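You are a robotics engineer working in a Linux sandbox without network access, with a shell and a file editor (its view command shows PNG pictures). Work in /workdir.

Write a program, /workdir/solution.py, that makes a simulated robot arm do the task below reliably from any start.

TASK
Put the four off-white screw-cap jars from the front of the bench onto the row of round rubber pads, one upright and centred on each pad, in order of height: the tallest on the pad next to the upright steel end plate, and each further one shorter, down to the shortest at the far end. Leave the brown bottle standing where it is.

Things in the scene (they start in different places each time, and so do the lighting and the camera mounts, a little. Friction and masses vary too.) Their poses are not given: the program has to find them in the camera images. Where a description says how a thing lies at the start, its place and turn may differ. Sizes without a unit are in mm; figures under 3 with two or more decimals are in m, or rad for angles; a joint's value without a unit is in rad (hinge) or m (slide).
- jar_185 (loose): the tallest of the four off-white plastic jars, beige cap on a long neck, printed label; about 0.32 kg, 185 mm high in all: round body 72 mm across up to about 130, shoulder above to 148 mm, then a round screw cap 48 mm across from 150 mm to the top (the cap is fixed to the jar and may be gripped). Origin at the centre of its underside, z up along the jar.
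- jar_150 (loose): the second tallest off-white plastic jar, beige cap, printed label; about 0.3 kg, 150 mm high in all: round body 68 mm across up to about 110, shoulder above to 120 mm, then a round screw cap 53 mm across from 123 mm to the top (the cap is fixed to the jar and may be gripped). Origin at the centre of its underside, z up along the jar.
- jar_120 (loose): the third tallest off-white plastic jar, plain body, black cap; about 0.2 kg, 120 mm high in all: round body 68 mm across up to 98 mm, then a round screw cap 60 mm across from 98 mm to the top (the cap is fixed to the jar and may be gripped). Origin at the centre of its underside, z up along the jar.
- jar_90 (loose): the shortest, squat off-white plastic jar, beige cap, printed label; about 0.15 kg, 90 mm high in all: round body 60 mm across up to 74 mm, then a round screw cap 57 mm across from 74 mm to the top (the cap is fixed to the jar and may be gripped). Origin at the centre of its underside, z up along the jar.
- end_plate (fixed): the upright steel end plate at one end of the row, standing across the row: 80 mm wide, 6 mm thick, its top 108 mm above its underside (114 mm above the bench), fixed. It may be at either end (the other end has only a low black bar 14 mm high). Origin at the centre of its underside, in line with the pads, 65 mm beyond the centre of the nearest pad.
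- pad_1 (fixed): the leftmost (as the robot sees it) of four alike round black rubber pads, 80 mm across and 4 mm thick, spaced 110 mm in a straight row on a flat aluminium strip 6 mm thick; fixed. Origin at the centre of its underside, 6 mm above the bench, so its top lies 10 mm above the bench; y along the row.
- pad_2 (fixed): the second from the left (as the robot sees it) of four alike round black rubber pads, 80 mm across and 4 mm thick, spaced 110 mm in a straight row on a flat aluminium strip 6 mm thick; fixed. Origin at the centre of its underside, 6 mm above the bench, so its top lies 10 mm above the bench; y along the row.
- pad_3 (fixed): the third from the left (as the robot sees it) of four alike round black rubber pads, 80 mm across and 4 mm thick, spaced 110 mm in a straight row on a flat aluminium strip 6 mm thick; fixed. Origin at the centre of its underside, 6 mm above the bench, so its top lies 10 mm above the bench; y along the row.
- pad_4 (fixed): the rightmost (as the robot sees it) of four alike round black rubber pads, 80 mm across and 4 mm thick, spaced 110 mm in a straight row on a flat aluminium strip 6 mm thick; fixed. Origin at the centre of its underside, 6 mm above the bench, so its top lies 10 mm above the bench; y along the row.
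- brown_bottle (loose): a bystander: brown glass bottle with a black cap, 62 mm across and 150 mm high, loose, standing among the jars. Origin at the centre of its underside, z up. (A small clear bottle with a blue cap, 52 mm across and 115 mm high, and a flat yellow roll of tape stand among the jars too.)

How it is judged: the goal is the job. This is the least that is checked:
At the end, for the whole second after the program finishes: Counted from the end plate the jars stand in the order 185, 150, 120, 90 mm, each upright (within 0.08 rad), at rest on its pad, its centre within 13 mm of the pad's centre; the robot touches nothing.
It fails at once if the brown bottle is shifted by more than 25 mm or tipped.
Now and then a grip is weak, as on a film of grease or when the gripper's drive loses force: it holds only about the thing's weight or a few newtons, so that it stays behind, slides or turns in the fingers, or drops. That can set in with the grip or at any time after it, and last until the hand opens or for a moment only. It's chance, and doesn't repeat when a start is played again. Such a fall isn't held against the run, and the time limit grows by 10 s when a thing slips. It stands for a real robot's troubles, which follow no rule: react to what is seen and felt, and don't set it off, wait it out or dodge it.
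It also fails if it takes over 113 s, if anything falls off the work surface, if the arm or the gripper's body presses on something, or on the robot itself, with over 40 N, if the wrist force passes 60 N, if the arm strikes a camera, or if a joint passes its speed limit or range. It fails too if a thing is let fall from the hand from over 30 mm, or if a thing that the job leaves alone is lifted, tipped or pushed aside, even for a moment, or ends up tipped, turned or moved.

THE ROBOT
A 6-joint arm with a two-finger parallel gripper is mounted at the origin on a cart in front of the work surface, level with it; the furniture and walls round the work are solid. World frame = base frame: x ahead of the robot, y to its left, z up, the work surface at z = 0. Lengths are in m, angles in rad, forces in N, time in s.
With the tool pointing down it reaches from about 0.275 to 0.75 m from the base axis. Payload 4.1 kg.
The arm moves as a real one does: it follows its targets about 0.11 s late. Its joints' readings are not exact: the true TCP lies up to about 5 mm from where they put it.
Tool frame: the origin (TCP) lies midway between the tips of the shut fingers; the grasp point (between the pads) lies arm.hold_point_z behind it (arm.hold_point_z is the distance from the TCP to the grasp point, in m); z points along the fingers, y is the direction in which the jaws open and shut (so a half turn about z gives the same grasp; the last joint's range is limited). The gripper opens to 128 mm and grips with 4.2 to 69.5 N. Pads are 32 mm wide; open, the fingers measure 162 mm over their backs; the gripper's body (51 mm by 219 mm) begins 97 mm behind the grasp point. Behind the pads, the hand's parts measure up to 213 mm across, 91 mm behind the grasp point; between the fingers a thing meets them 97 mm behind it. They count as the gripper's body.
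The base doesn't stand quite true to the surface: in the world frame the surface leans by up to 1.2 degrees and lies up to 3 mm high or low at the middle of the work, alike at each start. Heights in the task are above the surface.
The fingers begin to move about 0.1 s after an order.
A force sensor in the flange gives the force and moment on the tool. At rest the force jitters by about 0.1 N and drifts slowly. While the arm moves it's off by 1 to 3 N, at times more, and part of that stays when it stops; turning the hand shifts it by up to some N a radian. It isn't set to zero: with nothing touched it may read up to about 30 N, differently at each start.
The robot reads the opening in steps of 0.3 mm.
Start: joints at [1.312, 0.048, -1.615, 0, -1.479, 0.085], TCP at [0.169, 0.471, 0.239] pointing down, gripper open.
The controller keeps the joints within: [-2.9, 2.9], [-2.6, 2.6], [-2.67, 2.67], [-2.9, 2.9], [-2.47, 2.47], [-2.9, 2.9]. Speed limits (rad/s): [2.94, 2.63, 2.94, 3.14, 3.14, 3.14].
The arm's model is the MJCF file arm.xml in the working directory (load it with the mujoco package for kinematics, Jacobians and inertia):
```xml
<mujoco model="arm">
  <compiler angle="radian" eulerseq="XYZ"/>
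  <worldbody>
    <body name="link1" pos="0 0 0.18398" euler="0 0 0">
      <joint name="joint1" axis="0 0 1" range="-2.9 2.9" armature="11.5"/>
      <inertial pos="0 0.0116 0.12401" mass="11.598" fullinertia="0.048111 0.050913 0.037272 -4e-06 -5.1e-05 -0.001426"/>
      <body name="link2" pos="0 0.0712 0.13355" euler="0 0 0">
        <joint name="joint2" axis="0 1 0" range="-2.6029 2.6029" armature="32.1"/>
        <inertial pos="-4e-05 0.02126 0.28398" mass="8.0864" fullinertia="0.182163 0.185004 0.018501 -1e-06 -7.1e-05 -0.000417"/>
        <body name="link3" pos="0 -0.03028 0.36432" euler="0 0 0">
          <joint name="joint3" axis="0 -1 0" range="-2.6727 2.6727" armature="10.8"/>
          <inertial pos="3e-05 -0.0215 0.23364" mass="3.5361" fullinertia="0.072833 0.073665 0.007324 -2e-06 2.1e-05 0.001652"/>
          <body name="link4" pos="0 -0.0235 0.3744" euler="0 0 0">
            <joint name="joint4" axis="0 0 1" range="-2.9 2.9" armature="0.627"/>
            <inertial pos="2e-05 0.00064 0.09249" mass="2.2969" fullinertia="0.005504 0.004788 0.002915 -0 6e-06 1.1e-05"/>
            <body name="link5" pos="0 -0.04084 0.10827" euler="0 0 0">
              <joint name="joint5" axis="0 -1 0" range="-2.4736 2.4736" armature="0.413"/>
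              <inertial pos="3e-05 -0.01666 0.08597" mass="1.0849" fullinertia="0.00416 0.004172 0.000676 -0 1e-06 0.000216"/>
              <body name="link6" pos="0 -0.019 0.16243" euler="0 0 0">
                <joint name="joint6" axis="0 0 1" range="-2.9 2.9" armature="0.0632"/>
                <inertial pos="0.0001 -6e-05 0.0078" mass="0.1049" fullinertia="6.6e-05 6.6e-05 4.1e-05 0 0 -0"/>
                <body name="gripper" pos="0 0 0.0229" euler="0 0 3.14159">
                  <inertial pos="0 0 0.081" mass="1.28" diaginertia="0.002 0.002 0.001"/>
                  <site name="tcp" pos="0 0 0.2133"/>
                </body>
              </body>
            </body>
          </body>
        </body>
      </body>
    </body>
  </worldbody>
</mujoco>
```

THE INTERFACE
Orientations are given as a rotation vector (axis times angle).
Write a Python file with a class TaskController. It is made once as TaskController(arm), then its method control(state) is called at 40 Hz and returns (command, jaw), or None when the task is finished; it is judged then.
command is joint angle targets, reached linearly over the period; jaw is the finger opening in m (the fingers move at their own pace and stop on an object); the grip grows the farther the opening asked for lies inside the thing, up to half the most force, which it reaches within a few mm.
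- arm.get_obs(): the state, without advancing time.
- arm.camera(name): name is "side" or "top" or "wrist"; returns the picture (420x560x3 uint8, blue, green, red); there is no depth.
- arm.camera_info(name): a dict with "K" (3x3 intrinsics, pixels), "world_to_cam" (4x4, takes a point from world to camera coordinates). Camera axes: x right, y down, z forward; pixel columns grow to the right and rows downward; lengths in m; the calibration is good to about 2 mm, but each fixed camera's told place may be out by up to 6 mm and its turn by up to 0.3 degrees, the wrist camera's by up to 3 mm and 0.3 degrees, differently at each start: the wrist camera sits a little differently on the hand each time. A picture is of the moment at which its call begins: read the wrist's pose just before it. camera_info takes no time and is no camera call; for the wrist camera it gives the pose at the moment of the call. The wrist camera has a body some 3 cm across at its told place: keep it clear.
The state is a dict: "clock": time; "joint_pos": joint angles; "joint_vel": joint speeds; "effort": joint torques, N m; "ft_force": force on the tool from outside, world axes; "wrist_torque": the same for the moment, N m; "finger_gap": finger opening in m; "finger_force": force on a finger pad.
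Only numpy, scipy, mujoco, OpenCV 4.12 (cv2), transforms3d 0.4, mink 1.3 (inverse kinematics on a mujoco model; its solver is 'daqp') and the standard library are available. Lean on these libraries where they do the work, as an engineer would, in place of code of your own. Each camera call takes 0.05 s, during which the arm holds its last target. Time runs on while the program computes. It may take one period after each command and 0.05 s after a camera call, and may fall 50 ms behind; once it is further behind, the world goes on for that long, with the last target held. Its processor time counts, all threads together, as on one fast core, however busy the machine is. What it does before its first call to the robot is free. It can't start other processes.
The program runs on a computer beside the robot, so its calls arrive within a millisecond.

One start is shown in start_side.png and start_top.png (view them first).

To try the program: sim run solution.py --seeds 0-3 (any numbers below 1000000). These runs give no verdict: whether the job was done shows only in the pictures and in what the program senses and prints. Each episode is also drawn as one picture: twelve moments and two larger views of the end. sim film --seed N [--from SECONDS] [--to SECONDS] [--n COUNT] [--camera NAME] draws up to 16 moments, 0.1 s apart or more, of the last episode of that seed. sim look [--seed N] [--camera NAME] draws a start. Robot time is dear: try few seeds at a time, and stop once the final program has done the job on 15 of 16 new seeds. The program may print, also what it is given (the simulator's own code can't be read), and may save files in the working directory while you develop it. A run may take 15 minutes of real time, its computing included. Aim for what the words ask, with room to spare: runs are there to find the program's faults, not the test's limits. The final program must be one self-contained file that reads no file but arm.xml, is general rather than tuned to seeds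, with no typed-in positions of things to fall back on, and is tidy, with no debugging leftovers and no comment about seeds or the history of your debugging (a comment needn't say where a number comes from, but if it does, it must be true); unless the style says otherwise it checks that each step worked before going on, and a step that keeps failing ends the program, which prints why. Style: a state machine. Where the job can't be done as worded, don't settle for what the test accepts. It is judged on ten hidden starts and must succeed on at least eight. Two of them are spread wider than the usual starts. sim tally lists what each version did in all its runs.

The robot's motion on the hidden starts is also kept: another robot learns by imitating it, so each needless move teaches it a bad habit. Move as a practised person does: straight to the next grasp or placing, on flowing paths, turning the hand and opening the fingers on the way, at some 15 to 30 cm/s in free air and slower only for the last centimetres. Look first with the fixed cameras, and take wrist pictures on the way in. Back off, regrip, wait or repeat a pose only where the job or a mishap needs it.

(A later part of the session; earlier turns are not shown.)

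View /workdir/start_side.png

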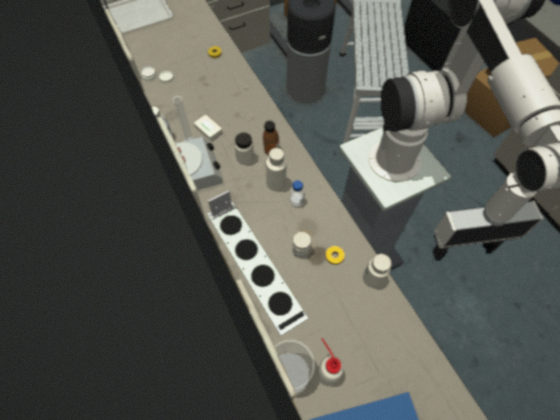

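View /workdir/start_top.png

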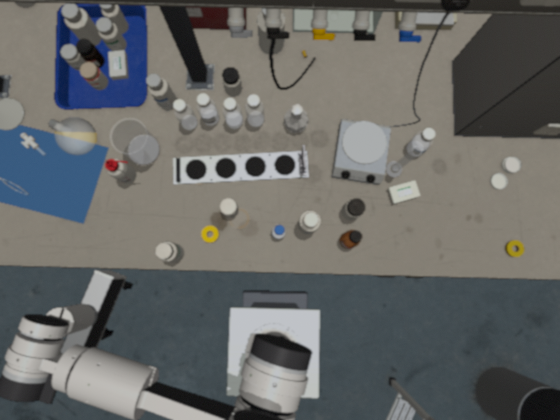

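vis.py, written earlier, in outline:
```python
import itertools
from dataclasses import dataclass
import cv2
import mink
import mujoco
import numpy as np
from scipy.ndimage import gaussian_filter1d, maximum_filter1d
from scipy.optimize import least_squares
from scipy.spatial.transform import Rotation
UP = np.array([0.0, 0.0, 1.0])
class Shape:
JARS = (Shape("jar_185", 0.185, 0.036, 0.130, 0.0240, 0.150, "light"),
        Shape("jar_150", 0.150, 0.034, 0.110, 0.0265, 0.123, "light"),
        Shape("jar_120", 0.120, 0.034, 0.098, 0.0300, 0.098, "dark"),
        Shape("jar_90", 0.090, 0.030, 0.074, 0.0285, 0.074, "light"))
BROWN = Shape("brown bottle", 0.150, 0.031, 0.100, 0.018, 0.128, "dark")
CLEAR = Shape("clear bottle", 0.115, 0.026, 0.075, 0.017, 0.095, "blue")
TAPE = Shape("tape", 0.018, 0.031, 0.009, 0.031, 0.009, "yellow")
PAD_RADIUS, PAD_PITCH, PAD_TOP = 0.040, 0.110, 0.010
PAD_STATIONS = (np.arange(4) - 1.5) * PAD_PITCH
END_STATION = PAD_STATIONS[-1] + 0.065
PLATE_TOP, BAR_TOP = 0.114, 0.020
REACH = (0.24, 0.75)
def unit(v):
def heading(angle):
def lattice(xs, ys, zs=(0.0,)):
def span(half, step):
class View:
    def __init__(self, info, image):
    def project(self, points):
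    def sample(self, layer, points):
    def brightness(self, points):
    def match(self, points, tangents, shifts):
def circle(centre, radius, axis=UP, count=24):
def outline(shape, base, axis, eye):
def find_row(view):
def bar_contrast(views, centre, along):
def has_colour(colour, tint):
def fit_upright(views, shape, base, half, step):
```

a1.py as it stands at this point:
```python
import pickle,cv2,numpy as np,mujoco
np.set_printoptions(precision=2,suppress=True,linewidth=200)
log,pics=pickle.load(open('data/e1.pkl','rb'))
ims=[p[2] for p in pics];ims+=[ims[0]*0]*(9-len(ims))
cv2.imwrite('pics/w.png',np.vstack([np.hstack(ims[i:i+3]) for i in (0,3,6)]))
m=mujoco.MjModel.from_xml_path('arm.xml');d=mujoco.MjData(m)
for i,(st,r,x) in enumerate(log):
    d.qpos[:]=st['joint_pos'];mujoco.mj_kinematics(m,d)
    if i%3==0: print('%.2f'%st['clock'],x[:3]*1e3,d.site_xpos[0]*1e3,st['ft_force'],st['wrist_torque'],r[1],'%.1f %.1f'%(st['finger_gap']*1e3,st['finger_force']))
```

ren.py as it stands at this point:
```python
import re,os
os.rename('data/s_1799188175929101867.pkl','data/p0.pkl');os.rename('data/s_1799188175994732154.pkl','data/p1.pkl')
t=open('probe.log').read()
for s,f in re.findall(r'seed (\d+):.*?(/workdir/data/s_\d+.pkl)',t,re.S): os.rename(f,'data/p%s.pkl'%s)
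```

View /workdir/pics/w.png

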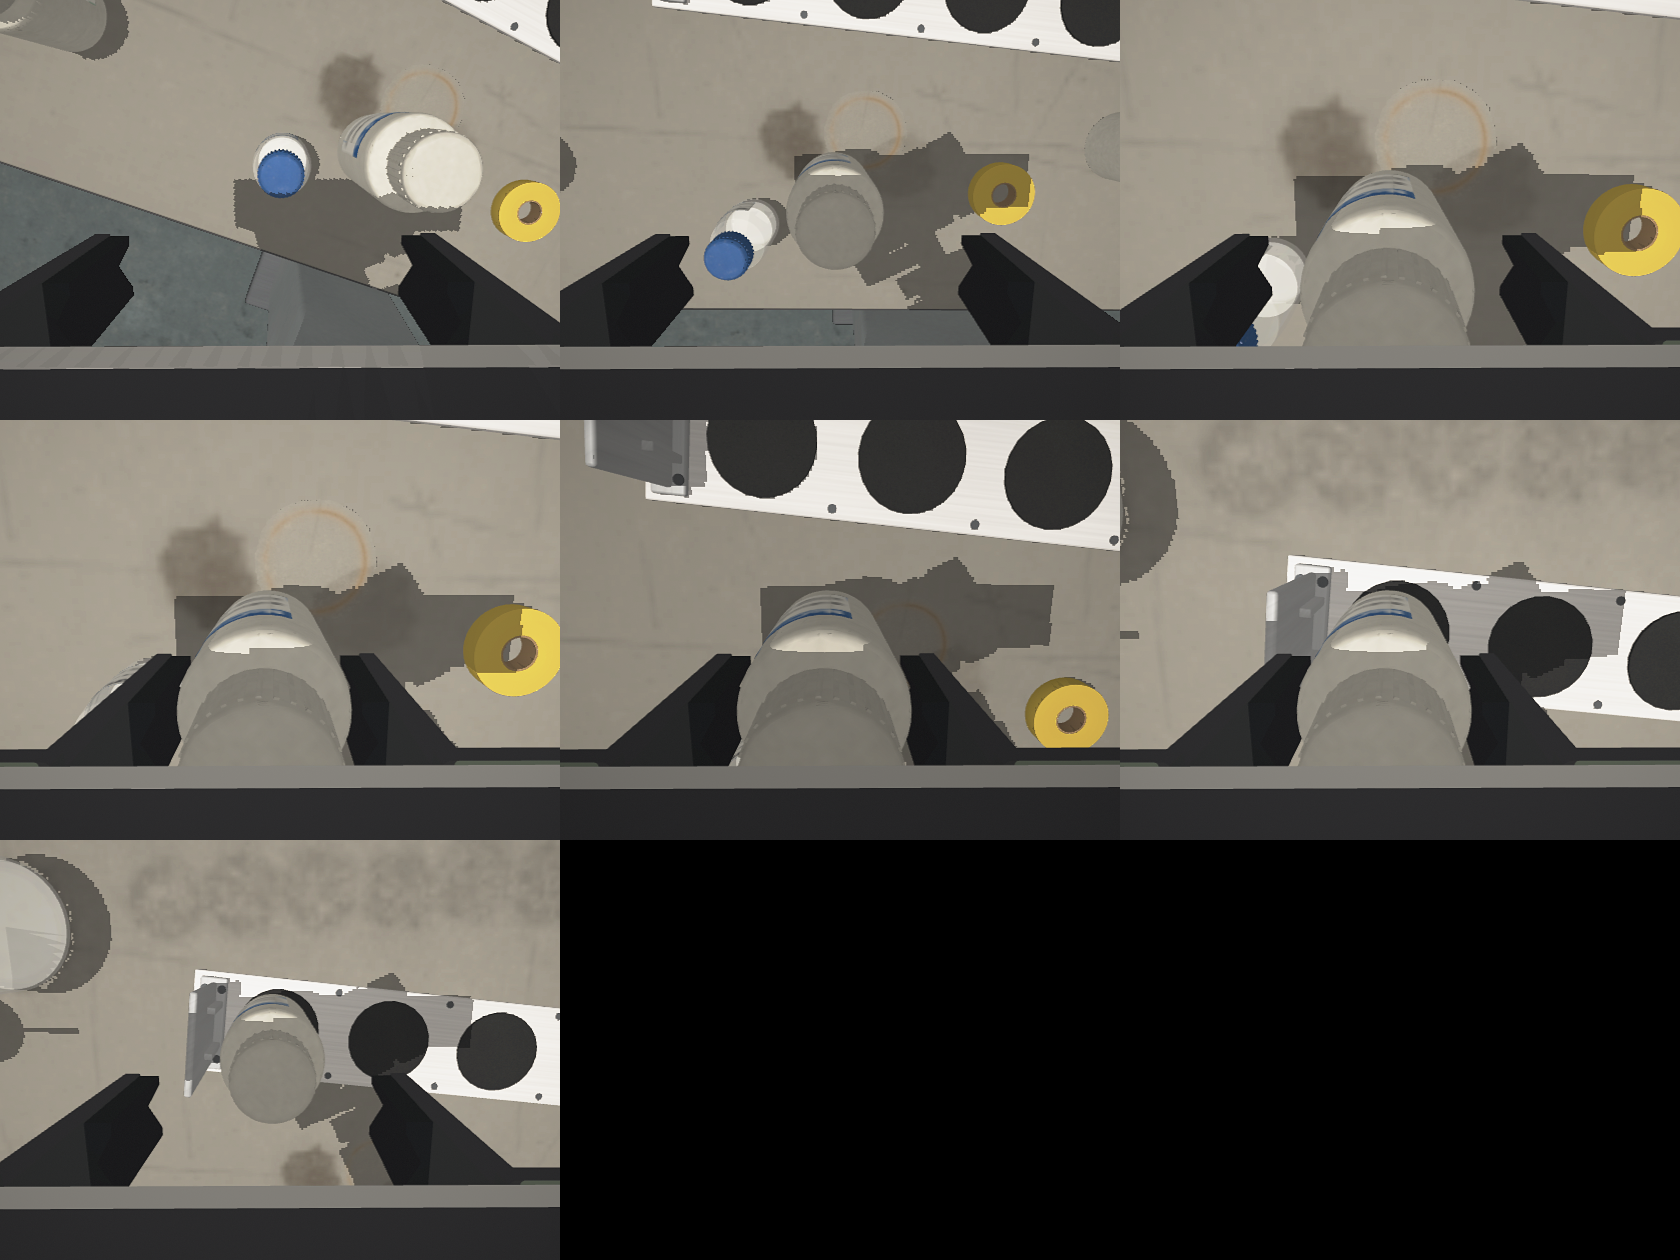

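```bash
cd /workdir; cat > t2.py <<'E'
from vis import *
import pickle,time
np.set_printoptions(precision=4,suppress=True,linewidth=200)
log,pics=pickle.load(open('data/e1.pkl','rb'))
ims=[]
for i,sh,b in ((0,JARS[0],[.42,.167,0]),(1,JARS[0],[.42,.167,0]),(1,JARS[1],[.42,.167,0]),(6,JARS[0],[.63,.25,0]),(1,CLEAR,[.381,.255,0]),(0,TAPE,[.416,0,0])):
    t0=time.process_time();v=View(*pics[i][1:]);t1=time.process_time()
    r=[fit_upright([v],sh,np.array(b)+z*UP,.02,.001) for z in span(.012,.003)]
    print(sh.name,t1-t0,[round(float(x[0]),2) for x in r]);s,p=max(r,key=lambda x:x[0]);print(p)
    im=cv2.resize(pics[i][2],None,fx=1.5,fy=1.5)
    for q in v.project(outline(sh,p,UP,v.eye)[0]): cv2.circle(im,tuple(((q+.5)*1.5).astype(int)),1,(0,0,255),-1)
    ims.append(im)
cv2.imwrite('pics/w.png',np.vstack([np.hstack(ims[i:i+2]) for i in (0,2,4)]))
# clutter triangulation
d=pickle.load(open('data/p0.pkl','rb'));top,side=View(*d['top']),View(*d['side'])
def tri(a,b):
    a=np.array(a)/1.8+[110,70];b=np.array(b)/1.8+[160,90]
    r=least_squares(lambda p:np.r_[top.project(p)-a,side.project(p)-b],[.5,0,0]);return r.x,r.fun
print('cyl',tri((520,186),(38,35)));print('hot',tri((466,140),(45,142)));print('spout',tri((36,185),(290,475)));print('box',tri((540,227),(92,80)))
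for px,z in (((148,108),0.02),((226,103),0.05),((341,105),.03),((221,76),.15)):
    a=np.array(px)/1.8+[110,70];print(least_squares(lambda p:top.project(np.r_[p,z])-a,[.5,0]).x)
E
OMP_NUM_THREADS=1 python t2.py
```

View /workdir/pics/w.png

View /workdir/pics/film_25_0.png

```text
jar_185 0.011034157000000044 [0.66, 0.7, 0.71, 0.72, 0.7, 0.62, 0.57, 0.51, 0.48]
[ 0.417  0.162 -0.003]
jar_185 0.006073114999999962 [0.55, 0.57, 0.59, 0.62, 0.62, 0.58, 0.51, 0.45, 0.41]
[ 0.417  0.164 -0.003]
jar_150 0.006131095000000031 [0.41, 0.42, 0.41, 0.45, 0.47, 0.5, 0.49, 0.51, 0.55]
[0.412 0.163 0.012]
jar_185 0.004644664000000076 [0.46, 0.47, 0.49, 0.47, 0.49, 0.5, 0.53, 0.55, 0.6]
[0.628 0.247 0.012]
clear bottle 0.005159453999999952 [0.66, 0.66, 0.66, 0.66, 0.65, 0.64, 0.64, 0.62, 0.58]
[ 0.372  0.257 -0.012]
tape 0.0037005930000000298 [0.8, 0.81, 0.81, 0.81, 0.79, 0.8, 0.8, 0.78, 0.75]
[ 0.409 -0.002 -0.003]
cyl (array([ 0.6393, -0.3776,  0.2446]), array([ 5.629 , -8.8992, 10.952 ,  3.4631]))
hot (array([ 0.7355, -0.3006,  0.0813]), array([-1.4161,  2.2141, -2.5527, -0.7907]))
spout (array([0.6187, 0.4925, 0.2009]), array([-1.2215,  1.5077, -1.5331, -0.2621]))
box (array([ 0.5796, -0.4623,  0.0101]), array([-0.7718,  1.178 , -1.4744, -0.436 ]))
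[0.8314 0.3339]
[0.831  0.1693]
[ 0.8338 -0.0641]
[0.8476 0.1682]
```

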